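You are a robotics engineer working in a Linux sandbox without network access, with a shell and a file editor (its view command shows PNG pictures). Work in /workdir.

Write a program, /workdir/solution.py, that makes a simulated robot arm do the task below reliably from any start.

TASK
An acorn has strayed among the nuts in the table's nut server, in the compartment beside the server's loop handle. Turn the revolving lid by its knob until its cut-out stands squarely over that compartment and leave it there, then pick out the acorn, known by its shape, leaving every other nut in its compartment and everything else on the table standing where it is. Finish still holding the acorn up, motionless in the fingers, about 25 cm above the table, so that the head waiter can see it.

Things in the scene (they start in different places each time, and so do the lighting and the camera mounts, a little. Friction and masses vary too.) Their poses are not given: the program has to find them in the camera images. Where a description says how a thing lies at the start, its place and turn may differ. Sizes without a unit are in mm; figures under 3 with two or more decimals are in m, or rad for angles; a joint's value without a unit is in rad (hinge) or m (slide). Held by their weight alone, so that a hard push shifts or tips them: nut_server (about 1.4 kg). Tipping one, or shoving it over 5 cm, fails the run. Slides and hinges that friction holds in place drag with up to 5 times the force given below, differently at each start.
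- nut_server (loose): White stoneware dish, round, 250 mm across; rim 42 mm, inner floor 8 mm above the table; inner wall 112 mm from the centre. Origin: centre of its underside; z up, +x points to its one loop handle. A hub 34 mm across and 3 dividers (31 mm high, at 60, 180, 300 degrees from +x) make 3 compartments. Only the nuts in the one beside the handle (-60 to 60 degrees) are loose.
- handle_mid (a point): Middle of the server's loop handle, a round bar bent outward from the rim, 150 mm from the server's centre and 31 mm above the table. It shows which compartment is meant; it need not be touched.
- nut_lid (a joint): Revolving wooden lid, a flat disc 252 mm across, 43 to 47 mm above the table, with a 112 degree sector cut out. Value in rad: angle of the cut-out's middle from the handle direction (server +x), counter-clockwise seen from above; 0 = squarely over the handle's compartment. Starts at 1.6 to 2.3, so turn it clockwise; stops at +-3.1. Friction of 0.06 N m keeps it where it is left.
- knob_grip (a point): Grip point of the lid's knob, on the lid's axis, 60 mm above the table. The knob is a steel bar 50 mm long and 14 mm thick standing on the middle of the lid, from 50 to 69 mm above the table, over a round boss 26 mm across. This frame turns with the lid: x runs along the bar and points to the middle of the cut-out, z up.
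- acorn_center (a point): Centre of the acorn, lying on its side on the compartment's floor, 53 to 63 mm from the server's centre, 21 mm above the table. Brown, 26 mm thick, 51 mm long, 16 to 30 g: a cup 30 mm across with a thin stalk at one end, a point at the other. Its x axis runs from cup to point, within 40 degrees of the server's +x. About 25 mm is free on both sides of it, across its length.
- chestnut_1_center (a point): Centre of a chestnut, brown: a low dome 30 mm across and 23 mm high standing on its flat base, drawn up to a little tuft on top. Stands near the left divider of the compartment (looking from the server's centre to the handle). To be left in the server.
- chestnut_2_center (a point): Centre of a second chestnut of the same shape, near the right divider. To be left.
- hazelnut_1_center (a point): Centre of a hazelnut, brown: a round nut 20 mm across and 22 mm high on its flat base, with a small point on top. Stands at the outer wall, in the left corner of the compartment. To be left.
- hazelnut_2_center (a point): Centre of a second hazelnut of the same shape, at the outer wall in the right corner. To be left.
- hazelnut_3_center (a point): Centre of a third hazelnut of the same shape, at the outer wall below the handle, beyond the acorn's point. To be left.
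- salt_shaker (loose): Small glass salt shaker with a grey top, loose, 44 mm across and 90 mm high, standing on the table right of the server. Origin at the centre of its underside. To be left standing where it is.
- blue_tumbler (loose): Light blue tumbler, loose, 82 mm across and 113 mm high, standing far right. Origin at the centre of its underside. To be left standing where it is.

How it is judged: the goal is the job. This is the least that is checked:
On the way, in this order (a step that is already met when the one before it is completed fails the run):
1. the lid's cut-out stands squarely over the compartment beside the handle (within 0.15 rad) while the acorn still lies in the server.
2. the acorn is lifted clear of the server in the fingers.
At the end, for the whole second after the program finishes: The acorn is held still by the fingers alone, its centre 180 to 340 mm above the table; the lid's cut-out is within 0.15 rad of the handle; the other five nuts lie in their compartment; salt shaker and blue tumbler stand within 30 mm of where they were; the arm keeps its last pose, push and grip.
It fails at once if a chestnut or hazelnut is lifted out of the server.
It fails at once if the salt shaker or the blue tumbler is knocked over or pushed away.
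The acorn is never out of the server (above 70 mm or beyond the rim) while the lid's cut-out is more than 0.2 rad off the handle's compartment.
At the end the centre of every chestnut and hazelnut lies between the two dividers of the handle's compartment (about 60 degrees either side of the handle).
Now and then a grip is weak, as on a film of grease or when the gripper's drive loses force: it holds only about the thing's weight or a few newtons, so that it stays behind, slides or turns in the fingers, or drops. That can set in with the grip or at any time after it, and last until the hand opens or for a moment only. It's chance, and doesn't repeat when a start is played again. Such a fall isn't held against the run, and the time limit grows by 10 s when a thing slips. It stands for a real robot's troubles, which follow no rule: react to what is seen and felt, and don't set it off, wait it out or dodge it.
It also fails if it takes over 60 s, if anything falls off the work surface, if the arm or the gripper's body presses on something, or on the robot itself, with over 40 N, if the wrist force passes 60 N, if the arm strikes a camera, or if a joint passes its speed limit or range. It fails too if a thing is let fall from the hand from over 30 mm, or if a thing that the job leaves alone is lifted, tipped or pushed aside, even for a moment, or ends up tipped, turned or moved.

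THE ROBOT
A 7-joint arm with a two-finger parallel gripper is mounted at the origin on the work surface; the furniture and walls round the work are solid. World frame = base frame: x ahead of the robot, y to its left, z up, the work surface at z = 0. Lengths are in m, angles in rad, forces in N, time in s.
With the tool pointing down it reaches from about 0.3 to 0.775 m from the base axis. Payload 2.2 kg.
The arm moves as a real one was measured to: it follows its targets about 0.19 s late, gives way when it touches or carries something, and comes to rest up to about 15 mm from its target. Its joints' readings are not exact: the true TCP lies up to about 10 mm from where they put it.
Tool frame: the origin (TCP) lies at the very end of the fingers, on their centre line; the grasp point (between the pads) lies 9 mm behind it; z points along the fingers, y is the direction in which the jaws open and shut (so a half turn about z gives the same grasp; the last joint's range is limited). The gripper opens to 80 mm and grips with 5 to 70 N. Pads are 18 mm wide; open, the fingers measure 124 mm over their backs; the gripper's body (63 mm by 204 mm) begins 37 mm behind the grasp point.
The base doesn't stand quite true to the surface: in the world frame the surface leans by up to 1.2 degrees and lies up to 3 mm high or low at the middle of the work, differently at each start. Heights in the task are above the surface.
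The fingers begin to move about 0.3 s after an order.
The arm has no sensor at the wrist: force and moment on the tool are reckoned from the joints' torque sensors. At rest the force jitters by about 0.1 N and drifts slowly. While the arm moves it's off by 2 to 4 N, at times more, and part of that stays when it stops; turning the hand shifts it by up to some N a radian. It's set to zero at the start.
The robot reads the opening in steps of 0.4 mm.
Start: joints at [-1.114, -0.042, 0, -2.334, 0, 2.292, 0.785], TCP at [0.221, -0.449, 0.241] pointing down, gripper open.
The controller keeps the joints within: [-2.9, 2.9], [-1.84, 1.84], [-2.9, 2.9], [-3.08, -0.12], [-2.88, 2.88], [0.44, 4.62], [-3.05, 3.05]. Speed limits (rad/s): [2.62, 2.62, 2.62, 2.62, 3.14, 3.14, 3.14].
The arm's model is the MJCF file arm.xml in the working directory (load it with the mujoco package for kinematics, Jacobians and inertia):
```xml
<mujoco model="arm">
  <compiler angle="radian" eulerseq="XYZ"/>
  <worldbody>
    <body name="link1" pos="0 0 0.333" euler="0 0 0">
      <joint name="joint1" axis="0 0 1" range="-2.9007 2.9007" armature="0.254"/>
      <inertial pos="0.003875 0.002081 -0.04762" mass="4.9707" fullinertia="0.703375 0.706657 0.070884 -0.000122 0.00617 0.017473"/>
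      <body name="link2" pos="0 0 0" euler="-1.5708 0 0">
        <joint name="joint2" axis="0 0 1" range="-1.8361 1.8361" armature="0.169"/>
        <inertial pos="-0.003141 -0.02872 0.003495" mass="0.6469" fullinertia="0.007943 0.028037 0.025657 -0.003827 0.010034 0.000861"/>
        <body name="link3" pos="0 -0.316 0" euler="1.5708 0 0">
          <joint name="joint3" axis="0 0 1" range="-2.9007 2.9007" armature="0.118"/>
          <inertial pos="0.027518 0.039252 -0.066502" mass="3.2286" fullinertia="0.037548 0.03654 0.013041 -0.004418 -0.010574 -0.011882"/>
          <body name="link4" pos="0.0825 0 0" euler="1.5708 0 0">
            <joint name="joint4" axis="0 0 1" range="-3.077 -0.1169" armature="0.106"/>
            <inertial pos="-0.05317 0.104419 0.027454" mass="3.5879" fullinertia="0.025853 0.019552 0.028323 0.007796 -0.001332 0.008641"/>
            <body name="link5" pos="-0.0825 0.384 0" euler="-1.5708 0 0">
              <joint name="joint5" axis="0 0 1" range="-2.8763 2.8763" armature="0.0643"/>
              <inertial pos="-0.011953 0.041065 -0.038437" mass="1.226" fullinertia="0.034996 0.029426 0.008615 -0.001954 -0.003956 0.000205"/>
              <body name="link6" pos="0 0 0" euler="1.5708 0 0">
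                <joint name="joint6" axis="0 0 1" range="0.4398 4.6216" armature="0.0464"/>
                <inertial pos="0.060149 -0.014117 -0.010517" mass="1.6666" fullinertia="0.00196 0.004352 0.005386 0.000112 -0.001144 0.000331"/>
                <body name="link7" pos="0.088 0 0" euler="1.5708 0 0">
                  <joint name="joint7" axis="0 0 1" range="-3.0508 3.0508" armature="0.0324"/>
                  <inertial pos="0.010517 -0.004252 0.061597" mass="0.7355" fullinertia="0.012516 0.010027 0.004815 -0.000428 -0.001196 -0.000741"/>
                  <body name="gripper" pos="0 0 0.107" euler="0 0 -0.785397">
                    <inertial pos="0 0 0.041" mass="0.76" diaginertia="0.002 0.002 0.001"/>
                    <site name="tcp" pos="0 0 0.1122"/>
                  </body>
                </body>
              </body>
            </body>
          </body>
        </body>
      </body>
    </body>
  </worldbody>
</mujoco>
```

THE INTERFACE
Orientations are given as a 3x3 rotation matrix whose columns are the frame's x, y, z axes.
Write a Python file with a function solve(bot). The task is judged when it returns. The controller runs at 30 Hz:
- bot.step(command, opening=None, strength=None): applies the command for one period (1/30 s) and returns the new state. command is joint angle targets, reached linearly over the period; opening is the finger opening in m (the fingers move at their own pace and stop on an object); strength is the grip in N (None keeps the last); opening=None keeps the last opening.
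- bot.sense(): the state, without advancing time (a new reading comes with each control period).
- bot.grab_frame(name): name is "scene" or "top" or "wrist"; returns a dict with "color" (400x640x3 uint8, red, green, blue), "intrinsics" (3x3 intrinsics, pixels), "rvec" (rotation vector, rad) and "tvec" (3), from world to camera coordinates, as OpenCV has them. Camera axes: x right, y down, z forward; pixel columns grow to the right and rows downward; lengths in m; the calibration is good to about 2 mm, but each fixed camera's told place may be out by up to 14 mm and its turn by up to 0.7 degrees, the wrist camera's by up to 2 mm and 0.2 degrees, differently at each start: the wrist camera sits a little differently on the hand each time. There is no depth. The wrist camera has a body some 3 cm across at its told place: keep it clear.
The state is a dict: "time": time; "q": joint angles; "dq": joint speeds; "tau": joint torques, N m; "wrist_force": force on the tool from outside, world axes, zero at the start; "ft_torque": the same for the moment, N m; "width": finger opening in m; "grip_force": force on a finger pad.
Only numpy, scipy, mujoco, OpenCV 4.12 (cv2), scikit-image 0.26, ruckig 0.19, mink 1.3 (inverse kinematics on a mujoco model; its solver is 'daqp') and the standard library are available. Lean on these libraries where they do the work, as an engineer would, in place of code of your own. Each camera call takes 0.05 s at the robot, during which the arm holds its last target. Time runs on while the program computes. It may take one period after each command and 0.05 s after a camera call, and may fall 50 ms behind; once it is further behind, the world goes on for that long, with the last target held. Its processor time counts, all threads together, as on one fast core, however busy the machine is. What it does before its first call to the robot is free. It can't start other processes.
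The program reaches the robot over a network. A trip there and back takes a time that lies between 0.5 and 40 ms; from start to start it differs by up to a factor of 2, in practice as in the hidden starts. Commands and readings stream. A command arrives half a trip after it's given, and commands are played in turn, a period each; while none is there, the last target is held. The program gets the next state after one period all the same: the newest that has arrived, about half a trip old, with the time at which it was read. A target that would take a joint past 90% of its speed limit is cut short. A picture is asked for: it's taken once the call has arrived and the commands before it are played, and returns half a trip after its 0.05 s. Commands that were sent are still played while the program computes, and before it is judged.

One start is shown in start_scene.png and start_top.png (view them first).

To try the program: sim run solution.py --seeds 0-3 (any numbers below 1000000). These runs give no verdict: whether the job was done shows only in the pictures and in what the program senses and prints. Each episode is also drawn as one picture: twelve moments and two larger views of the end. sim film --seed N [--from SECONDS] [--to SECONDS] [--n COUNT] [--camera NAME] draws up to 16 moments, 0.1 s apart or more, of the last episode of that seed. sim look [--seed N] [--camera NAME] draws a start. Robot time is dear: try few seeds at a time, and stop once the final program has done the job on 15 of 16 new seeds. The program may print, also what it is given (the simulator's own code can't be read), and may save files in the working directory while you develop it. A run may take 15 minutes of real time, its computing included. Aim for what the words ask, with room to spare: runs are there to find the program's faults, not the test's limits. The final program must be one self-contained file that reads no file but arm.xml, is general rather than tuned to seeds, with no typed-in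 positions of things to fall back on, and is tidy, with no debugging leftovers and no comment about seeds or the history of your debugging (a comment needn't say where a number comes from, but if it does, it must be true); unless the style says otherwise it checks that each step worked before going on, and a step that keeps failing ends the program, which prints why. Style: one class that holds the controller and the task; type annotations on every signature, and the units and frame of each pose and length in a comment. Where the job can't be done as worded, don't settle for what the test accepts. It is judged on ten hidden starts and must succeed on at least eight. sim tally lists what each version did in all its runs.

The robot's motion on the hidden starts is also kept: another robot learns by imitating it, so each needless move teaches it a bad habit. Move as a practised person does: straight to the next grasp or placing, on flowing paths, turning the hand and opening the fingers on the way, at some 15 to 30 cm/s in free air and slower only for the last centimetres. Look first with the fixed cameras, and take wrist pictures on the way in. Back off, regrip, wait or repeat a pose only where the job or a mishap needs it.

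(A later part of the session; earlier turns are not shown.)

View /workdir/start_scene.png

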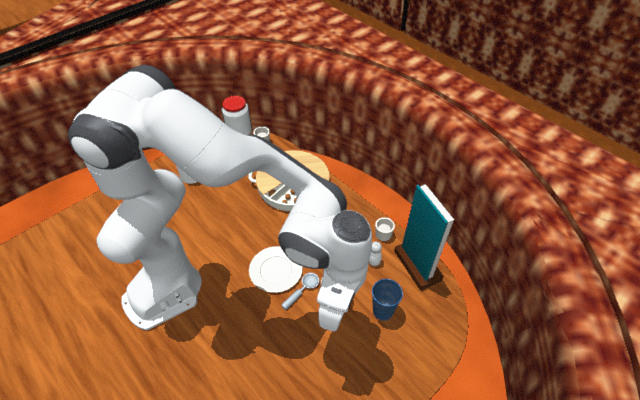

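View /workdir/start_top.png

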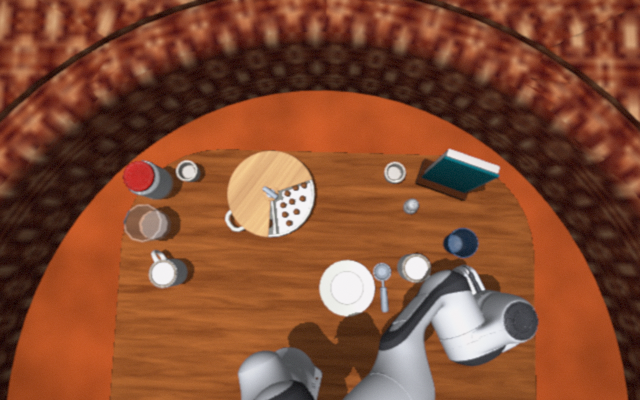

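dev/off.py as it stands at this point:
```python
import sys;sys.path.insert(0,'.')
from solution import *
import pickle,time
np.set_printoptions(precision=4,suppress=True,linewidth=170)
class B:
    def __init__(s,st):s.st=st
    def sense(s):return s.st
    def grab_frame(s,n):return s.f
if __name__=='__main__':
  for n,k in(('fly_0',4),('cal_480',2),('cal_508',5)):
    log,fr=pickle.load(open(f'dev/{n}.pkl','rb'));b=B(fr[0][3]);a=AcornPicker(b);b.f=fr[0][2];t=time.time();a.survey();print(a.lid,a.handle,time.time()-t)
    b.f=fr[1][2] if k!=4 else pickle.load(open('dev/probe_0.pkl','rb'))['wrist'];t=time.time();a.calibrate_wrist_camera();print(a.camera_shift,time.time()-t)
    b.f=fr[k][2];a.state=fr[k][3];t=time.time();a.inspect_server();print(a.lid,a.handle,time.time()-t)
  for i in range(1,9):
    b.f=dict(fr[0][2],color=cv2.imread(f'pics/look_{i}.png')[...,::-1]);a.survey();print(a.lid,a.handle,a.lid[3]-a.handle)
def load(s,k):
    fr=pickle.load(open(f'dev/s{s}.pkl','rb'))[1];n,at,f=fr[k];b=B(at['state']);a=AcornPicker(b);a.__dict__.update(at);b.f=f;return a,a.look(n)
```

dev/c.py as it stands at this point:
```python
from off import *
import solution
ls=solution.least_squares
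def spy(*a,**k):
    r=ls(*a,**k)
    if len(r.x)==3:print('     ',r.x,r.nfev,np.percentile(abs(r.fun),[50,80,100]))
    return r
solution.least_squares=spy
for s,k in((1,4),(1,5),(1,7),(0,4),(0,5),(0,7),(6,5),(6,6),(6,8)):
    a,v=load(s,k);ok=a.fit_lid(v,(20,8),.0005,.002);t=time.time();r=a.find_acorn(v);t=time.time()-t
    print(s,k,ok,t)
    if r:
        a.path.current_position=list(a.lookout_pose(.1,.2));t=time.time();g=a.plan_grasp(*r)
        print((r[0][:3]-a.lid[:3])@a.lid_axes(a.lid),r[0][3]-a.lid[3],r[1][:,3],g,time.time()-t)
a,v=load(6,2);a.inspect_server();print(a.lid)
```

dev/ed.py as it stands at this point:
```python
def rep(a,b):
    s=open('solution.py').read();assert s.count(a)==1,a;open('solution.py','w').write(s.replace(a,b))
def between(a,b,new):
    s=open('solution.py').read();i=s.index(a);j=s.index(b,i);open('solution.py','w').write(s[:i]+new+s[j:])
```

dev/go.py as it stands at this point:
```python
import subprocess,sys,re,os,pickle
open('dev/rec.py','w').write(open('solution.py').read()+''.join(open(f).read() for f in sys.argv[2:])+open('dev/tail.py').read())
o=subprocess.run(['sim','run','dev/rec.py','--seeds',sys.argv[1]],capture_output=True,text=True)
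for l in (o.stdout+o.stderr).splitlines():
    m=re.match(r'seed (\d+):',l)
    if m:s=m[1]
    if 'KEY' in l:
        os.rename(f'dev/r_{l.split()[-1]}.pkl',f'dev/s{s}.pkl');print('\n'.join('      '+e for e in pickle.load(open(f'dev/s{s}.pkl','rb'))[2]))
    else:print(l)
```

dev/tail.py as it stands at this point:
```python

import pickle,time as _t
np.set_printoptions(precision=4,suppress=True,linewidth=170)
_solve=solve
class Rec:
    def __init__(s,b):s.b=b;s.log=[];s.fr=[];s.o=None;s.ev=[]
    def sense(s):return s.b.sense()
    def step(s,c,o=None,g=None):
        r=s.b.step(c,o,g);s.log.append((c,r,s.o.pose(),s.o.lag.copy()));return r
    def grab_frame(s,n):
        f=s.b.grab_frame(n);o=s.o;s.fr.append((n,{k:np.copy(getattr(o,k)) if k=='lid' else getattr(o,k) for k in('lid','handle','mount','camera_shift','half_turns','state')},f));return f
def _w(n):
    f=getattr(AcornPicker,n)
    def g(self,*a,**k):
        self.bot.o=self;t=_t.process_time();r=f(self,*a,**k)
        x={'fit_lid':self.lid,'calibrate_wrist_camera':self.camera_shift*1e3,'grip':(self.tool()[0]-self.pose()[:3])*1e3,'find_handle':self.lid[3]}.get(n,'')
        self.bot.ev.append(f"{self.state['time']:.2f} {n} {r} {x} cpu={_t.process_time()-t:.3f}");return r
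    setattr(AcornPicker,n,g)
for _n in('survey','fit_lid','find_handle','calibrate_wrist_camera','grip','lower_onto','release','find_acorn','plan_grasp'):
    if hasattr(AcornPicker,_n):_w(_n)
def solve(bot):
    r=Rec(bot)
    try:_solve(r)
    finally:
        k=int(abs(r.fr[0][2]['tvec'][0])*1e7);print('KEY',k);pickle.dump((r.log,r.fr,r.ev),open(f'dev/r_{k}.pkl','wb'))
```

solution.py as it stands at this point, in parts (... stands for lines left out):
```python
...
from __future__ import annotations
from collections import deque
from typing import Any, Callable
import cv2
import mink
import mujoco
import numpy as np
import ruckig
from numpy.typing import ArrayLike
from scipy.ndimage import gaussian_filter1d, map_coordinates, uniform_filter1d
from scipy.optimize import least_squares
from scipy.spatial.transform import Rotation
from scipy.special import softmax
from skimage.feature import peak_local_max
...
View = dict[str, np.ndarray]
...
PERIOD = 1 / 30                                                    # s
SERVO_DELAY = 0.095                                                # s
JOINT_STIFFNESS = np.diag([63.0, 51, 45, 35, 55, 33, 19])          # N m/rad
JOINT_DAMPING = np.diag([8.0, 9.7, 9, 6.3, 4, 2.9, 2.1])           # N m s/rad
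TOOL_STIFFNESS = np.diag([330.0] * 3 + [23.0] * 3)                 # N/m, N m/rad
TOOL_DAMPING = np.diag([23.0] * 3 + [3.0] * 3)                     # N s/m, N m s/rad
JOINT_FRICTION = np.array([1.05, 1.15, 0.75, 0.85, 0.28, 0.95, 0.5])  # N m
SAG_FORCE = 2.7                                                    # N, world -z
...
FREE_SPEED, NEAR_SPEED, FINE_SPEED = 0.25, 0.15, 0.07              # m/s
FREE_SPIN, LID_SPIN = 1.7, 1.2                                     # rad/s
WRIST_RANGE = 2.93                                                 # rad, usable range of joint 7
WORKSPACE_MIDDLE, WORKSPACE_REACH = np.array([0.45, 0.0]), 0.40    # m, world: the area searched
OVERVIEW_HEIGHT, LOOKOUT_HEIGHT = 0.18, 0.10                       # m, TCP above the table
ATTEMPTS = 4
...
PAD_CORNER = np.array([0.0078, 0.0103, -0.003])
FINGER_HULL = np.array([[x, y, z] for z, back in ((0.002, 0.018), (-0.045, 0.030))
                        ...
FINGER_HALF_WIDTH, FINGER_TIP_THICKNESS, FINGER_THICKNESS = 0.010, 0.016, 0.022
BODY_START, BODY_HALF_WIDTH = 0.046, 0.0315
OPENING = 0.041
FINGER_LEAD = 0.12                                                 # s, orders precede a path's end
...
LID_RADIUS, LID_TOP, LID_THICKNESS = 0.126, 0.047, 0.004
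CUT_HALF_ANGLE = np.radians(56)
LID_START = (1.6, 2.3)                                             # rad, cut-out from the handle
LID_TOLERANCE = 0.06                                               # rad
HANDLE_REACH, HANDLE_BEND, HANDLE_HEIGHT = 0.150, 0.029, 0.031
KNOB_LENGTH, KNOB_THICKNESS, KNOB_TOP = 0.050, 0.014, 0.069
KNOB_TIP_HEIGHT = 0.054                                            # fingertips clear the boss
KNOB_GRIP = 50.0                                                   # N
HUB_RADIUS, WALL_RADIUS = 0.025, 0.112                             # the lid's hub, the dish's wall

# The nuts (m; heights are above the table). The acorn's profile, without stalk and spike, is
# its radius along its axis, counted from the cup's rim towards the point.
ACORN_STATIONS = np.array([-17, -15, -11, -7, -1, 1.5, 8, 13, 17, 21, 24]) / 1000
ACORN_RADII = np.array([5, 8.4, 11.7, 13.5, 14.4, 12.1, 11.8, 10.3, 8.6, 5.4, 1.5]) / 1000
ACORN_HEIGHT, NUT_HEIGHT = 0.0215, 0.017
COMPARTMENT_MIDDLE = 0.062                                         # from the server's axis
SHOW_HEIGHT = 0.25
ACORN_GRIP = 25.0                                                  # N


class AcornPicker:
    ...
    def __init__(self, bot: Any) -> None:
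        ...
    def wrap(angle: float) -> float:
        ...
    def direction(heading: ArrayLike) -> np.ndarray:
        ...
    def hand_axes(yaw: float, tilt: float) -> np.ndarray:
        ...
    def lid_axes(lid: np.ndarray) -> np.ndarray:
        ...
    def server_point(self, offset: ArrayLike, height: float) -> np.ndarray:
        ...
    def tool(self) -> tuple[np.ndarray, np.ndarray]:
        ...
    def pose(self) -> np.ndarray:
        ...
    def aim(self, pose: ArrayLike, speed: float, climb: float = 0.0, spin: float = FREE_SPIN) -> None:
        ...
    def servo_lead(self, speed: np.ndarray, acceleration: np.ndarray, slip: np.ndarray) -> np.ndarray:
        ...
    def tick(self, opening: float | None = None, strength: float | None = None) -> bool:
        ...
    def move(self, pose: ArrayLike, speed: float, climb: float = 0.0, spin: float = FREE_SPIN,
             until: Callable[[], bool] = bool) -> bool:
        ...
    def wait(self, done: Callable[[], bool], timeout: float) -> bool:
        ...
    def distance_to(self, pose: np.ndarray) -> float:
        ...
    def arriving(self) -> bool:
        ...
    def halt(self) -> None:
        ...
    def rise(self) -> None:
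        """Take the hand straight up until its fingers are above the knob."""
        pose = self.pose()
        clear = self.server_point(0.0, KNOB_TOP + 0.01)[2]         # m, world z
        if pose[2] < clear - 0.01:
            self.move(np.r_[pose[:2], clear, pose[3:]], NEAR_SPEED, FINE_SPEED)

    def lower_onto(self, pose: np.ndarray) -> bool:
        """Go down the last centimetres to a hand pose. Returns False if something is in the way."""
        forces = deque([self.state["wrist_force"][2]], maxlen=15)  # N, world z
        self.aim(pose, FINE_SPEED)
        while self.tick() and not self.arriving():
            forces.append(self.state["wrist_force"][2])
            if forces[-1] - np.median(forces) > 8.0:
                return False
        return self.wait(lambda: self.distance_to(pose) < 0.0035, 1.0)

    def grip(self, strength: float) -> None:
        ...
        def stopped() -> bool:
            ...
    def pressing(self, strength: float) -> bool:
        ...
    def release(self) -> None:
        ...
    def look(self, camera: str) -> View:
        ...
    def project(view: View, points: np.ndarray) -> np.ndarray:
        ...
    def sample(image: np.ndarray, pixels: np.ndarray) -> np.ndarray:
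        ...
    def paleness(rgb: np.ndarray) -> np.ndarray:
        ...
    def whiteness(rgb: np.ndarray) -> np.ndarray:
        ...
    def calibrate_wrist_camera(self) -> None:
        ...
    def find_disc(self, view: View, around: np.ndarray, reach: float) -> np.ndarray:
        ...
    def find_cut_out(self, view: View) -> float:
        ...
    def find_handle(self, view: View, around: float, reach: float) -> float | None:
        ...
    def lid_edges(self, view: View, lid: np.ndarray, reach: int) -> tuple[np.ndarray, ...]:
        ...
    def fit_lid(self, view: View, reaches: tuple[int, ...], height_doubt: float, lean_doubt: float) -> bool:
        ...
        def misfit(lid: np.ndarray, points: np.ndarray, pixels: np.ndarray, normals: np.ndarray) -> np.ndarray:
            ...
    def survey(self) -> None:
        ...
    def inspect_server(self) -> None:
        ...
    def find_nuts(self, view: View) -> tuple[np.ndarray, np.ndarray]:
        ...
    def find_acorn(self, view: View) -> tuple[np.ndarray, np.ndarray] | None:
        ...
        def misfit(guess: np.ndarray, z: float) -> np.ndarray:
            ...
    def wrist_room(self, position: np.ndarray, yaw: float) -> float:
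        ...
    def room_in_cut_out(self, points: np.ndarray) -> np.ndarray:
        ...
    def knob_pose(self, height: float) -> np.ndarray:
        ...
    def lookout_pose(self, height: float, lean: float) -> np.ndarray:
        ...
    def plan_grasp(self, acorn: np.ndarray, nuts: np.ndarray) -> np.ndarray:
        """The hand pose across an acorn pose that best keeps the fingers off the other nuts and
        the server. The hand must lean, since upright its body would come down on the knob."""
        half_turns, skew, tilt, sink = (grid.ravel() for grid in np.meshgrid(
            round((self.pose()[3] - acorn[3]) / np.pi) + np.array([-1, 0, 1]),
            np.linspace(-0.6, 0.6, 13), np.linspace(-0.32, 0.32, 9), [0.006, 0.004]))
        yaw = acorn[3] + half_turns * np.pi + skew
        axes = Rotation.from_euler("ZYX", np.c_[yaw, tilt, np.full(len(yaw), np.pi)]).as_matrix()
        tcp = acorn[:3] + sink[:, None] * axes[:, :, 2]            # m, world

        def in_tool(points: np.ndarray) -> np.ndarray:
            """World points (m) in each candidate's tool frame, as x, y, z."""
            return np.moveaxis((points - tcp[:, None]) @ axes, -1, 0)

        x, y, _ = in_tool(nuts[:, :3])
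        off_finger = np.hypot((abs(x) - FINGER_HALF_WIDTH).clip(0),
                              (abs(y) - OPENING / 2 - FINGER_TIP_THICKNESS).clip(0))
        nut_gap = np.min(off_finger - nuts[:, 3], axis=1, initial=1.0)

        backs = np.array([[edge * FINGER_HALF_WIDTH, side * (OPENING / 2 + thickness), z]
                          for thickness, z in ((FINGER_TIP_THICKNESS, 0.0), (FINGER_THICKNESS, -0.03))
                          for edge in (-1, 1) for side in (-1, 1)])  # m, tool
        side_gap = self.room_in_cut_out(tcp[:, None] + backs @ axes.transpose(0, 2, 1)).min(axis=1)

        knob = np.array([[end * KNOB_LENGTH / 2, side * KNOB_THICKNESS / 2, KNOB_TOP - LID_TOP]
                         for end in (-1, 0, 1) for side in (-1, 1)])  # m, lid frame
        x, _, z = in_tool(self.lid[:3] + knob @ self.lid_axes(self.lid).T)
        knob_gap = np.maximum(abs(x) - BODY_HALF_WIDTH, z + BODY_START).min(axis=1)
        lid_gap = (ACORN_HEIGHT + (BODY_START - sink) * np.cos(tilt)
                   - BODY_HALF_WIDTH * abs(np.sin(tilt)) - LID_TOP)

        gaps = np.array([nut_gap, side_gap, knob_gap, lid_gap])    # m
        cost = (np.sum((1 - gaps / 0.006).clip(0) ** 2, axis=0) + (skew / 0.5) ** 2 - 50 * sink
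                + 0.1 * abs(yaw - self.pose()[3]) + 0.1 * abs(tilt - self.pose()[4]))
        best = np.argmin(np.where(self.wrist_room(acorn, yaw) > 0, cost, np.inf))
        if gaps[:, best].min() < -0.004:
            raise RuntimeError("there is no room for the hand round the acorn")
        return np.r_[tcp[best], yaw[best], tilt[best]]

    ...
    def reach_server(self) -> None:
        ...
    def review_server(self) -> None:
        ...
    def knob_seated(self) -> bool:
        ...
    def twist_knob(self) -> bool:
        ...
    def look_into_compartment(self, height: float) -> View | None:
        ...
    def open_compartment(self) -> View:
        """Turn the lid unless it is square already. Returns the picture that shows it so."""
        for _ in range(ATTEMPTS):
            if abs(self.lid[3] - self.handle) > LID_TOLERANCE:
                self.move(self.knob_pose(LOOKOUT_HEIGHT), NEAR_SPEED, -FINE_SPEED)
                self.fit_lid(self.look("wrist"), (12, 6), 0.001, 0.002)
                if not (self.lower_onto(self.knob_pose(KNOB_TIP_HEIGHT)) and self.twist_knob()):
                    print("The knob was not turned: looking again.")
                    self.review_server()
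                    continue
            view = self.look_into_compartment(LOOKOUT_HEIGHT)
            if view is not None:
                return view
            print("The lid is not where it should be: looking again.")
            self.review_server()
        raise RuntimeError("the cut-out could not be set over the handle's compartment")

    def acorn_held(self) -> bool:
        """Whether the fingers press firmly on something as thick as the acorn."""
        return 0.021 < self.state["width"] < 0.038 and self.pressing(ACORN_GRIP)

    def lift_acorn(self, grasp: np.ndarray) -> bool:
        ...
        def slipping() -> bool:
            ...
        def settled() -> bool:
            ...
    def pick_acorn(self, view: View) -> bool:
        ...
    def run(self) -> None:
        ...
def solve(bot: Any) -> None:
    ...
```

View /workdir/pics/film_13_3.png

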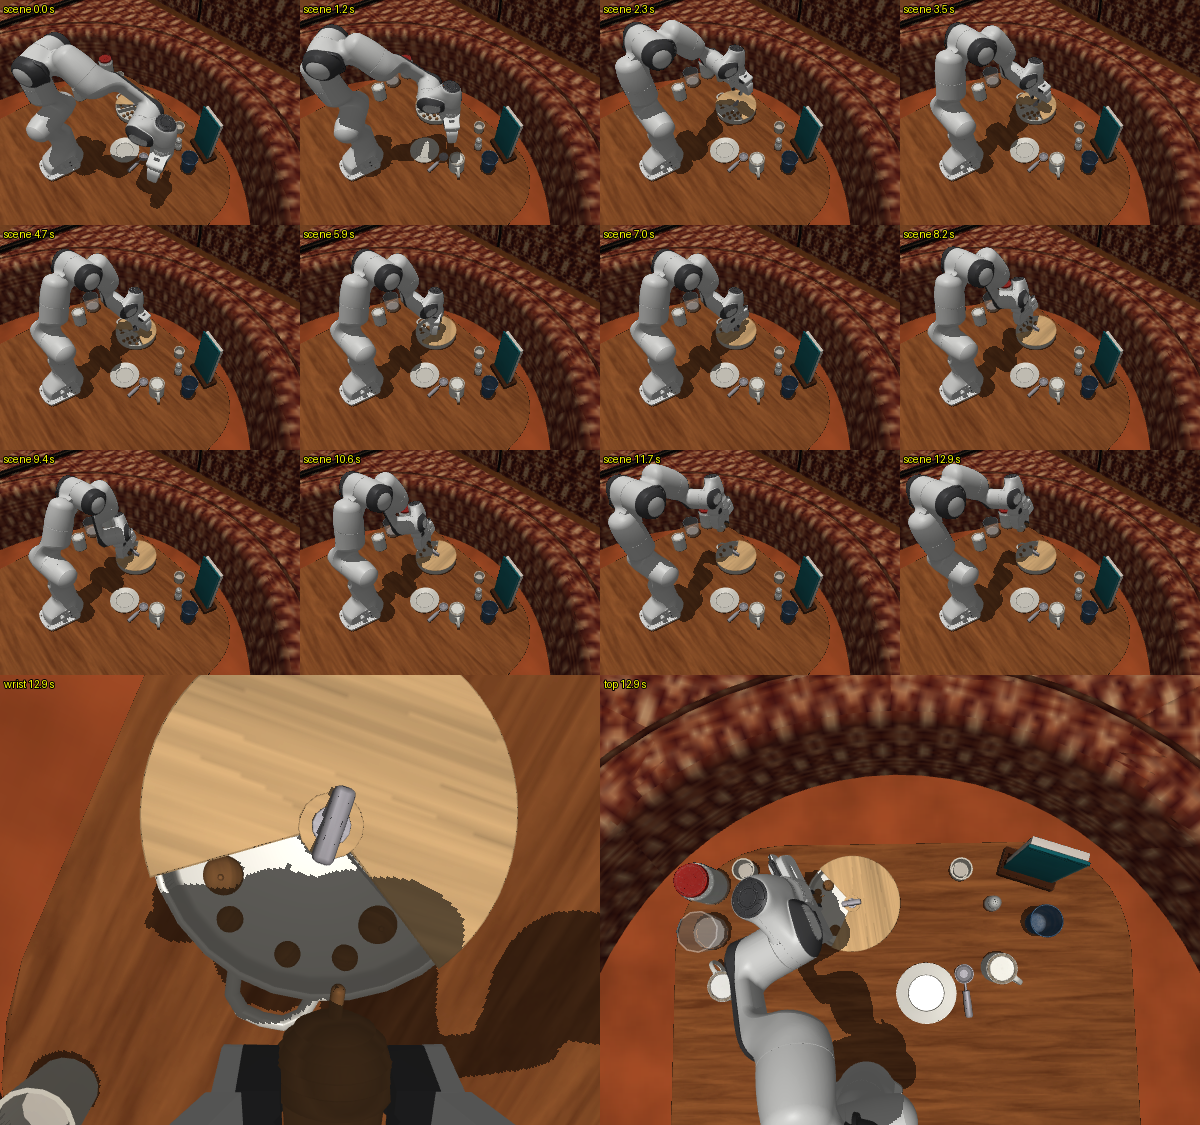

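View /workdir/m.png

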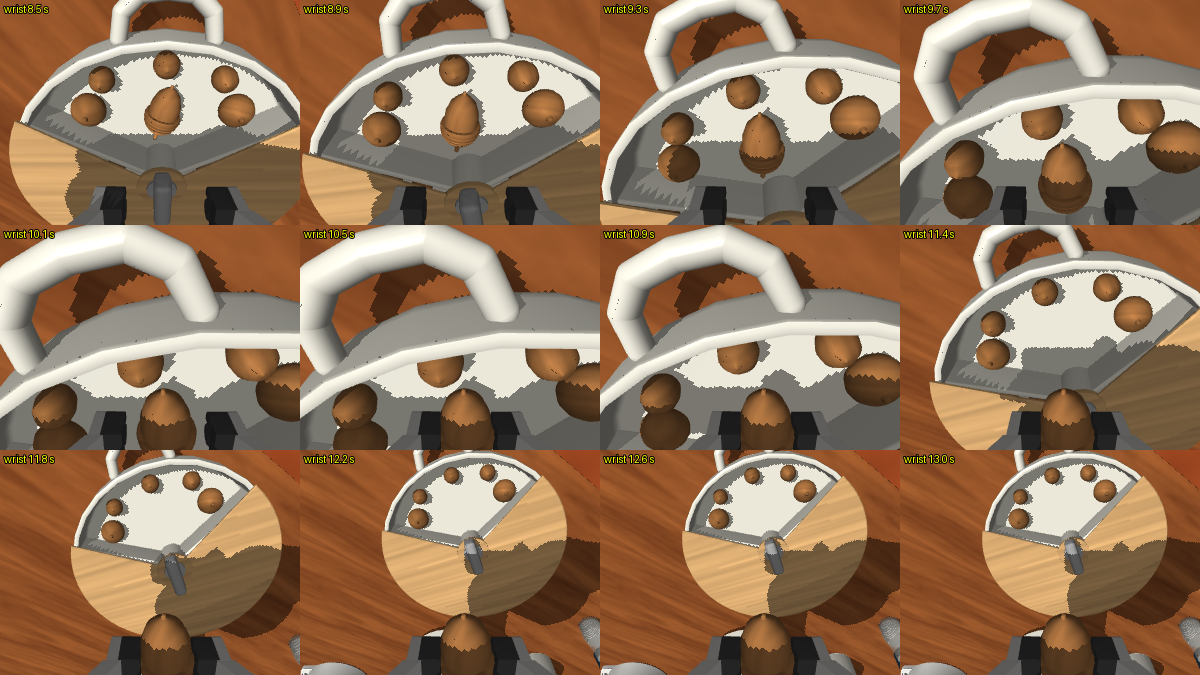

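```bash
cd /workdir; cat > dev/c.py <<'E'
from off import *
D=[]
for s,k in((0,4),(1,4),(2,4),(3,4),(6,5),(6,6),(6,8)):
    a,v=load(s,k);a.fit_lid(v,(20,6),.0005,.002);D.append((v,a.find_nuts(v)[0],a.find_acorn(v)[0]))
ring=a.direction(np.linspace(0,2*np.pi,32,endpoint=False));st=np.linspace(-.017,.024,19)
def res(y,soft):
    o=[];surf=(np.interp(st,ACORN_STATIONS,ACORN_RADII+y[:11])[:,None,None]*ring[:,::-1]+st[:,None,None]*[1+y[11]*30,0,0]).reshape(-1,3)
    for (v,d,p),x in zip(D,y[14:].reshape(-1,3)):
        px=a.project(v,surf@Rotation.from_euler('ZY',[p[3]+x[2]*50,y[12]*50]).as_matrix().T+p[:3]+[x[0],x[1],y[13]])
        o.append(map_coordinates(d,(softmax(ring[:,:2]@px.T/soft,axis=1)@px).T[::-1],output=float,order=1))
    return np.r_[np.concatenate(o),y[:14]*1500]
for soft in(.15,.03):
    y=np.zeros(14+3*len(D));print(res(y,soft)[:32].round(1));r=least_squares(res,y,args=(soft,),diff_step=None,x_scale=1e-3);print(r.x[:14]*1e3,r.x[16::3]*50,np.sqrt((r.fun[:-14].reshape(-1,32)**2).mean(1)))
for sd in(2,3):
  log=pickle.load(open(f'dev/s{sd}.pkl','rb'))[0]
  for c,s,p,l in log[-121::4]:
    a.state=s;t=a.tool()[0];a.state=dict(q=s['q']+l[:7]);print('%.2f'%s['time'],p,((a.tool()[0]-t)*1e3).round(1),s['wrist_force'].round(1),abs(s['dq']).max().round(3),round(s['width'],4),round(s['grip_force'],1))
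E
python dev/c.py
```

```text
[ 1.4  1.   2.3  1.8  2.2  1.9  1.2  1.1  3.3  1.   0.5  0.9  1.5  1.3  1.3  1.5  0.9  0.5  3.2  3.7  3.9  4.3  2.5  1.5  0.9  0.8  0.4  0.5  0.5 -0.3 -0.2  2.1]
[-0.3102  0.0994  0.3714  0.5449  0.3503  0.0005  0.1456  0.2269 -0.0217 -0.6665 -1.2093  1.8221  0.5298  0.6921] [ 0.0314  0.0163  0.0367 -0.0387 -0.0165 -0.0257  0.0091] [0.8059 0.6006 0.6195 0.5186 0.82   0.9013 0.5345]
[ 1.1  0.9  2.2  2.   2.2  1.7  1.2  1.   2.8  0.8  0.6  0.9  1.4  1.2  1.3  1.5  0.8  0.8  2.9  3.7  3.4  4.1  2.3  1.5  0.8  0.7  0.3  0.2  0.4 -0.6 -0.3  2. ]
[-0.2832 -0.0183  0.4541  0.4366  0.293   0.      0.173   0.172  -0.0111 -0.1004 -1.1888  1.532   0.5376  0.7434] [ 0.0191  0.0111  0.0274 -0.0336 -0.0202 -0.0232  0.0026] [0.838  0.541  0.72   0.5392 0.7773 1.0027 0.5409]
8.17 [ 0.5199 -0.0113  0.0925  0.9115  0.1454] [-1.4 -2.7 -0.8] [-1.2  0.8 -1.8] 0.857 0.041 0.0
8.30 [ 0.5279 -0.0011  0.1022  0.9115  0.1873] [-0.1 -2.6 -0.6] [-1.6  3.5 -1.7] 0.676 0.041 0.0
8.49 [0.53   0.0017 0.1042 0.9085 0.1981] [-0.5 -1.3 -1.3] [-1.1  1.3 -1. ] 0.102 0.041 0.0
8.62 [0.53   0.0012 0.0984 0.8736 0.1918] [ 0.2  0.7 -0.3] [-2.3  1.7  0.7] 0.128 0.041 0.0
8.76 [0.53   0.0006 0.0905 0.7868 0.1839] [ 0.6  2.1 -0.1] [-1.8  1.9 -0. ] 0.486 0.041 0.0
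8.89 [0.53   0.     0.0825 0.682  0.176 ] [1.  3.4 0.3] [-0.5  1.7  0.1] 0.575 0.041 0.0
9.03 [ 0.53   -0.0006  0.0746  0.6016  0.1681] [0.7 2.9 0. ] [-1.5  0.9  0.1] 0.51 0.041 0.0
9.16 [ 0.53   -0.0012  0.0666  0.5741  0.1608] [ 0.4  1.8 -0.2] [-1.   0.6  0.8] 0.174 0.041 0.0
9.29 [ 0.53   -0.0014  0.0575  0.5726  0.16  ] [ 0.2  0.9 -0. ] [-1.1  1.4  1.2] 0.149 0.041 0.0
9.43 [ 0.53   -0.0014  0.0481  0.5726  0.16  ] [0.4 0.5 0. ] [-0.9  1.4  1.4] 0.165 0.041 0.0
9.56 [ 0.53   -0.0014  0.0388  0.5726  0.16  ] [ 0.1  0.  -0.1] [-1.8  1.6  1.7] 0.164 0.041 0.0
9.69 [ 0.53   -0.0014  0.0295  0.5726  0.16  ] [ 0.1 -0.  -0.1] [-1.   1.8  0.5] 0.167 0.041 0.0
9.82 [ 0.53   -0.0014  0.0225  0.5726  0.16  ] [ 0.1  0.  -0.1] [-1.   2.2  0.3] 0.157 0.041 0.0
9.96 [ 0.53   -0.0014  0.0212  0.5726  0.16  ] [-0.1 -0.2  0.3] [-1.1  1.5 -0.5] 0.043 0.041 0.0
10.09 [ 0.53   -0.0014  0.0212  0.5726  0.16  ] [-0.2 -0.3  0.3] [-0.7  1.5  0.1] 0.003 0.041 0.0
10.22 [ 0.53   -0.0014  0.0212  0.5726  0.16  ] [-0.2 -0.3  0.3] [-0.5  1.4  0.2] 0.002 0.0402 0.0
10.36 [ 0.53   -0.0014  0.0212  0.5726  0.16  ] [-0.2 -0.3  0.2] [-0.5  1.4 -0.1] 0.002 0.0292 0.0
10.49 [ 0.53   -0.0014  0.0212  0.5726  0.16  ] [-0.2 -0.3  0.3] [-0.7  1.3 -0.1] 0.002 0.0254 24.7
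10.62 [ 0.5302 -0.0011  0.0217  0.5726  0.16  ] [-0.2 -0.3  0.3] [-0.5  1.3 -0.1] 0.004 0.0254 24.7
10.76 [ 0.5305 -0.0007  0.0275  0.5726  0.16  ] [-0.6 -0.4  0.3] [-0.9  0.8 -1.5] 0.054 0.0254 24.7
10.89 [ 0.5309 -0.0003  0.0414  0.5726  0.16  ] [-2.2  0.1  0.5] [ 0.   1.1 -2.5] 0.212 0.0254 24.7
11.03 [ 0.531  -0.0001  0.0575  0.5726  0.16  ] [-2.7  1.2  0.1] [-1.4  1.2 -1.6] 0.304 0.0254 24.7
11.16 [ 0.5305 -0.0003  0.0758  0.5726  0.16  ] [-2.1  1.5 -0.7] [ 0.4  2.  -2.1] 0.308 0.0254 24.7
11.29 [ 0.5299 -0.0005  0.1022  0.5726  0.16  ] [-1.2  1.3 -0.3] [-0.2  1.8 -2.9] 0.401 0.0254 24.7
11.43 [ 0.5294 -0.0006  0.1348  0.5726  0.16  ] [-1.1  1.1  0.2] [-1.5  2.3 -2.7] 0.523 0.0254 24.7
11.56 [ 0.5288 -0.0008  0.1681  0.5726  0.16  ] [-0.5  0.9 -0.7] [-1.   2.3 -2.5] 0.555 0.0254 24.7
11.69 [ 0.5282 -0.001   0.2008  0.5726  0.16  ] [ 0.4  0.6 -1.2] [-0.5  1.5 -1.5] 0.556 0.0254 24.7
11.82 [ 0.5277 -0.0011  0.2275  0.5726  0.16  ] [ 1.   0.4 -0.7] [-1.1  1.3 -1.6] 0.497 0.0254 24.7
11.96 [ 0.5271 -0.0013  0.2439  0.5726  0.16  ] [ 1.2  0.3 -0.3] [-0.1  2.2 -0.7] 0.322 0.0254 24.7
12.09 [ 0.5265 -0.0015  0.2501  0.5726  0.16  ] [1.1 0.3 0.2] [-1.6  2.1 -1.4] 0.141 0.0254 24.7
12.22 [ 0.5263 -0.0016  0.2507  0.5726  0.16  ] [0.7 0.2 0.5] [-0.7  2.  -1.9] 0.009 0.0254 24.7
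7.50 [ 0.4773  0.0734  0.0892 -1.4312 -0.1558] [-1.1 -3.3 -0.7] [ 1.4 -1.8 -1.6] 1.084 0.041 0.0
7.63 [ 0.4756  0.0843  0.0983 -1.4312 -0.1917] [-0.  -2.9 -1. ] [ 0.  -1.2 -1.9] 0.657 0.041 0.0
7.83 [ 0.4748  0.0862  0.0991 -1.4241 -0.1999] [ 0.9 -2.3 -2.6] [ 0.6 -1.4 -2. ] 0.085 0.041 0.0
7.96 [ 0.4751  0.0846  0.0925 -1.3757 -0.2015] [ 0.9  0.8 -0.7] [ 0.2 -0.1 -0.4] 0.207 0.041 0.0
8.09 [ 0.4754  0.083   0.0843 -1.2818 -0.2114] [1.8 2.  1. ] [-0.3 -1.1 -1. ] 0.394 0.041 0.0
8.22 [ 0.4757  0.0813  0.0761 -1.1823 -0.2225] [1.3 2.3 1.4] [-0.  -0.2 -0.8] 0.502 0.041 0.0
8.36 [ 0.476   0.0796  0.068  -1.1192 -0.2336] [0.7 1.2 0.6] [ 0.3 -0.6  0.2] 0.521 0.041 0.0
8.49 [ 0.4763  0.0783  0.0596 -1.1049 -0.2399] [0.7 0.8 0.1] [-0.9 -0.6 -1. ] 0.42 0.041 0.0
8.62 [ 0.4763  0.0783  0.0503 -1.1048 -0.24  ] [ 0.7  0.3 -0.3] [-0.6 -0.1 -0.1] 0.235 0.041 0.0
8.76 [ 0.4763  0.0783  0.041  -1.1048 -0.24  ] [ 0.5  0.1 -0.3] [-0.1 -0.1 -0.5] 0.249 0.041 0.0
8.89 [ 0.4763  0.0783  0.0316 -1.1048 -0.24  ] [ 0.4  0.2 -0.1] [-0.3 -0.4  0. ] 0.244 0.041 0.0
9.03 [ 0.4763  0.0783  0.0226 -1.1048 -0.24  ] [ 0.3  0.3 -0. ] [-0.3 -0.2 -0.4] 0.252 0.041 0.0
9.16 [ 0.4763  0.0783  0.0176 -1.1048 -0.24  ] [0.2 0.2 0.1] [-1.3 -1.1 -1.1] 0.192 0.041 0.0
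9.29 [ 0.4763  0.0783  0.0172 -1.1048 -0.24  ] [ 0.1 -0.   0.6] [-1.  -0.8 -0.5] 0.019 0.041 0.0
9.43 [ 0.4763  0.0783  0.0172 -1.1048 -0.24  ] [ 0.1 -0.4  0.6] [-0.8 -1.  -0.6] 0.007 0.041 0.0
9.56 [ 0.4763  0.0783  0.0172 -1.1048 -0.24  ] [ 0.1 -0.7  0.6] [-0.8 -1.  -0.4] 0.001 0.0355 0.0
9.69 [ 0.4763  0.0783  0.0172 -1.1048 -0.24  ] [ 0.1 -0.7  0.6] [-0.9 -0.9 -0.5] 0.002 0.0254 25.0
9.82 [ 0.4763  0.0783  0.0172 -1.1048 -0.24  ] [ 0.1 -0.7  0.6] [-0.8 -0.9 -0.5] 0.002 0.0254 25.0
9.96 [ 0.4759  0.0803  0.0195 -1.1048 -0.24  ] [ 0.1 -0.7  0.6] [-1.1 -0.9 -0.7] 0.022 0.0254 25.0
10.09 [ 0.4755  0.0844  0.0297 -1.1048 -0.24  ] [-1.6 -0.3  0.3] [-0.  -1.1 -3.5] 0.16 0.0254 25.0
10.22 [ 0.4751  0.0862  0.0454 -1.1048 -0.24  ] [-2.3  0.1  0.8] [ 0.1 -1.6 -3.6] 0.451 0.0254 25.0
10.36 [ 0.4748  0.0862  0.062  -1.1048 -0.24  ] [-2.3 -0.2 -0.1] [-0.1 -1.3 -3.5] 0.387 0.0254 25.0
10.49 [ 0.4741  0.0863  0.0838 -1.1048 -0.24  ] [-1.7  0.1 -1. ] [-0.4 -0.5 -2.3] 0.446 0.0254 25.0
10.62 [ 0.4735  0.0863  0.1141 -1.1048 -0.24  ] [-1.1  0.4 -0.1] [ 0.2 -2.  -4. ] 0.597 0.0254 25.0
10.76 [ 0.4728  0.0864  0.1474 -1.1048 -0.24  ] [-1.2  0.6 -0.1] [-1.1  0.1 -3.3] 0.686 0.0254 25.0
10.89 [ 0.4722  0.0864  0.1807 -1.1048 -0.24  ] [-0.8  0.8 -1.3] [-0.1 -0.2 -3.5] 0.626 0.0254 25.0
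11.03 [ 0.4715  0.0865  0.2112 -1.1048 -0.24  ] [ 0.1  0.9 -1.3] [-0.1 -1.4 -2.8] 0.591 0.0254 25.0
11.16 [ 0.4709  0.0866  0.2328 -1.1048 -0.24  ] [ 0.9  1.  -1. ] [-0.5 -0.  -2.3] 0.454 0.0254 25.0
11.29 [ 0.4703  0.0866  0.2438 -1.1048 -0.24  ] [ 1.4  0.8 -0.7] [-1.  -0.7 -2.7] 0.245 0.0254 25.0
11.43 [ 0.4697  0.0867  0.2463 -1.1048 -0.24  ] [ 1.3  0.4 -0.1] [-0.6 -0.5 -3.1] 0.061 0.0254 25.0
11.56 [ 0.4696  0.0867  0.2463 -1.1048 -0.24  ] [0.8 0.2 0.6] [-0.7 -0.5 -3.8] 0.008 0.0254 25.0
```

```bash
cd /workdir; PYTHONPATH=dev python - <<'E'
from ed import *
between("ACORN_STATIONS =","ACORN_HEIGHT, NUT","""ACORN_STATIONS = np.array([-17.9, -15.8, -11.6, -7.4, -1, 1.6, 8.4, 13.7, 17.9, 22, 25.2]) / 1000
ACORN_RADII = np.array([4.7, 8.5, 12.1, 14, 14.7, 12.2, 12, 10.5, 8.6, 4.9, 0.7]) / 1000
ACORN_THICKNESS = 0.026
""")
rep("ACORN_HEIGHT, NUT_HEIGHT = 0.0215","ACORN_HEIGHT, NUT_HEIGHT = 0.022")
rep('0.021 < self.state["width"] < 0.038 and','-0.003 < self.state["width"] - ACORN_THICKNESS < 0.010 and')
rep("[0.006, 0.004]))","[0.007, 0.005]))")
E
python - <<'E'
s=open('dev/tail.py').read()
s=s.replace("    try:_solve(r)\n","""    try:
        _solve(r);o=r.o;t=o.state['time'];p0=o.tool()[0];dq=0
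        for _ in range(30):o.state=bot.step(r.log[-1][0]);dq=max(dq,abs(o.state['dq']).max())
        loc=lambda n:(n[:,:3]-o.lid[:3])@o.lid_axes(o.lid)
        if hasattr(r,'found'):n0=loc(r.found[1]);ac=loc(r.found[0][None])[0];ah=o.wrap(r.found[0][3]-o.lid[3])
        v=o.look('wrist');ok=o.fit_lid(v,(20,10,6),.002,.01);h=o.find_handle(v,o.handle,.4);n1=loc(o.find_nuts(v)[1])
        print(f"END t={t:.1f} z={p0[2]-o.lid[2]+.047:.3f} drift={np.linalg.norm(o.tool()[0]-p0)*1e3:.2f} dq={dq:.3f} w={o.state['width']:.4f} lid={ok} {None if h is None else round(o.lid[3]-h,3)} turns={o.half_turns}",'acorn',(ac[:2]*1e3).round(),round(ah,2),'nuts',len(n0),(np.linalg.norm(n0[:,None]-n1,axis=2).min(0)*1e3).round(1))
""").replace("        x={'fit_lid'","        if n=='find_acorn' and r and not hasattr(self.bot,'found'):self.bot.found=r\n        x={'fit_lid'").replace("{n} {r} {x}","{n} {r[0] if n=='find_acorn' and r else r} {x}")
open('dev/tail.py','w').write(s)
s=open('dev/go.py').read()
s=s.replace("print('\\n'.join('      '+e for e in pickle.load(open(f'dev/s{s}.pkl','rb'))[2]))","print(''.join('      '+e+'\\n' for e in pickle.load(open(f'dev/s{s}.pkl','rb'))[2][:-1] if 'False' in e or 'handle None' in e or 'acorn None' in e),end='')")
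open('dev/go.py','w').write(s)
E
python dev/go.py 4-13
```

```text
seed 4: ran (14.72 s)
  peaks (forces smoothed over 0.04 s; joint_speed as a share of its limit): {'wrist_N': 7.16, 'joint_speed': 0.4}
  printed:
    The lid is square over the compartment and the acorn is held up.
    END t=12.4 z=0.244 drift=0.20 dq=0.004 w=0.0254 lid=True None turns=0 acorn [57.  4.] 0.42 nuts 5 [1.4 0.6 1.3 0.9 1. ]
seed 5: ran (14.35 s)
  peaks (forces smoothed over 0.04 s; joint_speed as a share of its limit): {'wrist_N': 7.04, 'joint_speed': 0.39}
  printed:
    The lid is square over the compartment and the acorn is held up.
    END t=12.0 z=0.246 drift=0.67 dq=0.007 w=0.0254 lid=True None turns=0 acorn [59.  2.] -0.53 nuts 5 [0.5 1.3 0.4]
      2.71 find_handle None 2.85855514289137 cpu=0.002
seed 6: ran (14.06 s)
  peaks (forces smoothed over 0.04 s; joint_speed as a share of its limit): {'wrist_N': 6.1, 'joint_speed': 0.39}
  printed:
    The lid is square over the compartment and the acorn is held up.
    END t=11.7 z=0.245 drift=0.07 dq=0.005 w=0.0254 lid=True 0.013 turns=-1 acorn [58.  3.] 0.17 nuts 5 [0.3 0.7 1.7 2.2 1.1]
      2.04 find_handle None 3.651831809112705 cpu=0.000
seed 7: ran (14.2 s)
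  peaks (forces smoothed over 0.04 s; joint_speed as a share of its limit): {'wrist_N': 7.03, 'joint_speed': 0.39}
  printed:
    The lid is square over the compartment and the acorn is held up.
    END t=11.8 z=0.246 drift=0.46 dq=0.008 w=0.0277 lid=True None turns=0 acorn [63. -9.] 0.35 nuts 5 [0.6 2.4 1.8 1.  1.6]
      2.75 find_handle None 2.9308458129934016 cpu=0.000
seed 8: ran (15.28 s)
  peaks (forces smoothed over 0.04 s; joint_speed as a share of its limit): {'wrist_N': 6.08, 'joint_speed': 0.4}
  printed:
    The lid is square over the compartment and the acorn is held up.
    END t=12.9 z=0.245 drift=0.31 dq=0.008 w=0.0254 lid=True -0.043 turns=-1 acorn [57.  2.] -0.42 nuts 5 [1.4 1.  1.5 0.7 1.2]
      2.64 find_handle None 4.257440361728319 cpu=0.000
seed 9: ran (14.18 s)
  peaks (forces smoothed over 0.04 s; joint_speed as a share of its limit): {'wrist_N': 6.08, 'joint_speed': 0.42}
  printed:
    The lid is square over the compartment and the acorn is held up.
    END t=11.8 z=0.244 drift=0.20 dq=0.006 w=0.0254 lid=True -0.036 turns=-1 acorn [62.  6.] -0.54 nuts 5 [2.7 2.4 3.4 2.5 1.8]
      2.02 find_handle None 4.138880003293672 cpu=0.000
seed 10: ran (14.38 s)
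  peaks (forces smoothed over 0.04 s; joint_speed as a share of its limit): {'wrist_N': 6.5, 'joint_speed': 0.42}
  printed:
    The lid is square over the compartment and the acorn is held up.
    END t=12.0 z=0.245 drift=0.24 dq=0.006 w=0.0254 lid=True None turns=0 acorn [56.  4.] -0.1 nuts 5 [1.5 1.6 0.7 1.8 1.5]
seed 11: ran (14.36 s)
  peaks (forces smoothed over 0.04 s; joint_speed as a share of its limit): {'wrist_N': 6.11, 'joint_speed': 0.39}
  printed:
    The lid is square over the compartment and the acorn is held up.
    END t=12.0 z=0.247 drift=0.08 dq=0.007 w=0.0254 lid=True None turns=0 acorn [63. -7.] 0.44 nuts 5 [0.6 0.9 0.7 0.9]
      2.51 find_handle None 2.51361847600308 cpu=0.000
seed 12: ran (14.55 s)
  peaks (forces smoothed over 0.04 s; joint_speed as a share of its limit): {'wrist_N': 7.09, 'joint_speed': 0.39}
  printed:
    The lid is square over the compartment and the acorn is held up.
    END t=12.2 z=0.245 drift=0.07 dq=0.004 w=0.0257 lid=True None turns=0 acorn [58. -2.] 0.43 nuts 5 [2.4 1.4 1.8 1.7]
seed 13: ran (14.42 s)
  peaks (forces smoothed over 0.04 s; joint_speed as a share of its limit): {'wrist_N': 6.78, 'joint_speed': 0.39}
  printed:
    The lid is square over the compartment and the acorn is held up.
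    END t=12.1 z=0.245 drift=0.04 dq=0.004 w=0.0254 lid=True None turns=0 acorn [64. -3.] 0.47 nuts 5 [2.6 1.  0.6 2.2 1.8]
seed 4 drawn, picture: /workdir/pics/film_23_4.png
seed 5 drawn, picture: /workdir/pics/film_23_5.png
seed 6 drawn, picture: /workdir/pics/film_23_6.png
seed 7 drawn, picture: /workdir/pics/film_23_7.png
seed 8 drawn, picture: /workdir/pics/film_23_8.png
seed 9 drawn, picture: /workdir/pics/film_23_9.png
seed 10 drawn, picture: /workdir/pics/film_23_10.png
seed 11 drawn, picture: /workdir/pics/film_23_11.png
seed 12 drawn, picture: /workdir/pics/film_23_12.png
seed 13 drawn, picture: /workdir/pics/film_23_13.png
10 run
```

```bash
cd /workdir; cat > dev/chk.py <<'E'
from off import *
I=[]
for s in range(int(sys.argv[1]),int(sys.argv[2])+1):
    log,fr,ev=pickle.load(open(f'dev/s{s}.pkl','rb'));i=(fr[-1][2]['color'][...,::-1]*1.25).clip(0,255).astype('u1').copy();cv2.putText(i,str(s),(5,30),0,1,(255,255,255),2);I.append(cv2.resize(i,None,fx=.75,fy=.75))
    L=[e.split('[')[1].split()[3] for e in ev if 'fit_lid' in e];H=[e.split()[2][:6] for e in ev if 'find_handle' in e]
    t=float([e for e in ev if 'lower_onto' in e][-1].split()[0]);F=np.array([l[1]['wrist_force'] for l in log if t-.5<l[1]['time']<t+.65])
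    print(s,L,H,'Fptp',np.ptp(F,axis=0).round(1),[e.split('[')[1].split()[-3:-1] for e in ev if 'plan' in e])
while len(I)%4:I.append(I[0]*0)
cv2.imwrite('m.png',np.vstack([np.hstack(I[i:i+4]) for i in range(0,len(I),4)]))
E
python dev/chk.py 4 13
```

View /workdir/m.png

```text
4 ['2.9015', '2.9124', '2.9113', '0.8937', '0.8884'] ['0.8663', '0.8903', 'None'] Fptp [2.4 2.2 2.1] [['0.24', ']']]
5 ['2.8457', '2.8586', '2.8619', '1.215', '1.211'] ['1.2072', 'None', 'None'] Fptp [1.9 1.5 1.6] [['0.24', ']']]
6 ['3.6711', '3.6518', '3.6576', '1.3795', '1.3797'] ['1.3743', 'None', '1.3667'] Fptp [2.1 2.9 2.1] [['-0.16', ']']]
7 ['2.9352', '2.9308', '2.9389', '1.1348', '1.1254'] ['1.1261', 'None', 'None'] Fptp [1.2 2.4 2. ] [['0.16', ']']]
8 ['4.2582', '4.2574', '4.2604', '2.0417', '2.0387'] ['2.0398', 'None', '2.0814'] Fptp [1.8 2.1 2.7] [['-0.24', ']']]
9 ['4.1359', '4.1389', '4.1348', '2.047', '2.0438'] ['2.0331', 'None', '2.0801'] Fptp [1.5 2.5 2.2] [['-0.24', ']']]
10 ['2.9392', '2.9562', '2.9588', '1.0073', '1.0022'] ['0.9909', '1.0014', 'None'] Fptp [2.1 2.3 2.4] [['0.24', ']']]
11 ['2.5066', '2.5136', '2.5041', '0.8111', '0.8093'] ['0.7988', 'None', 'None'] Fptp [2.2 2.4 2.6] [['0.24', ']']]
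12 ['2.8916', '2.89', '2.8914', '1.0527', '1.0428'] ['1.0289', '1.0490', 'None'] Fptp [1.5 2.4 2. ] [['0.24', ']']]
13 ['2.8361', '2.8366', '2.8405', '1.1901', '1.1779'] ['1.1792', '1.1843', 'None'] Fptp [2.2 2.1 2. ] [['0.16', ']']]
```

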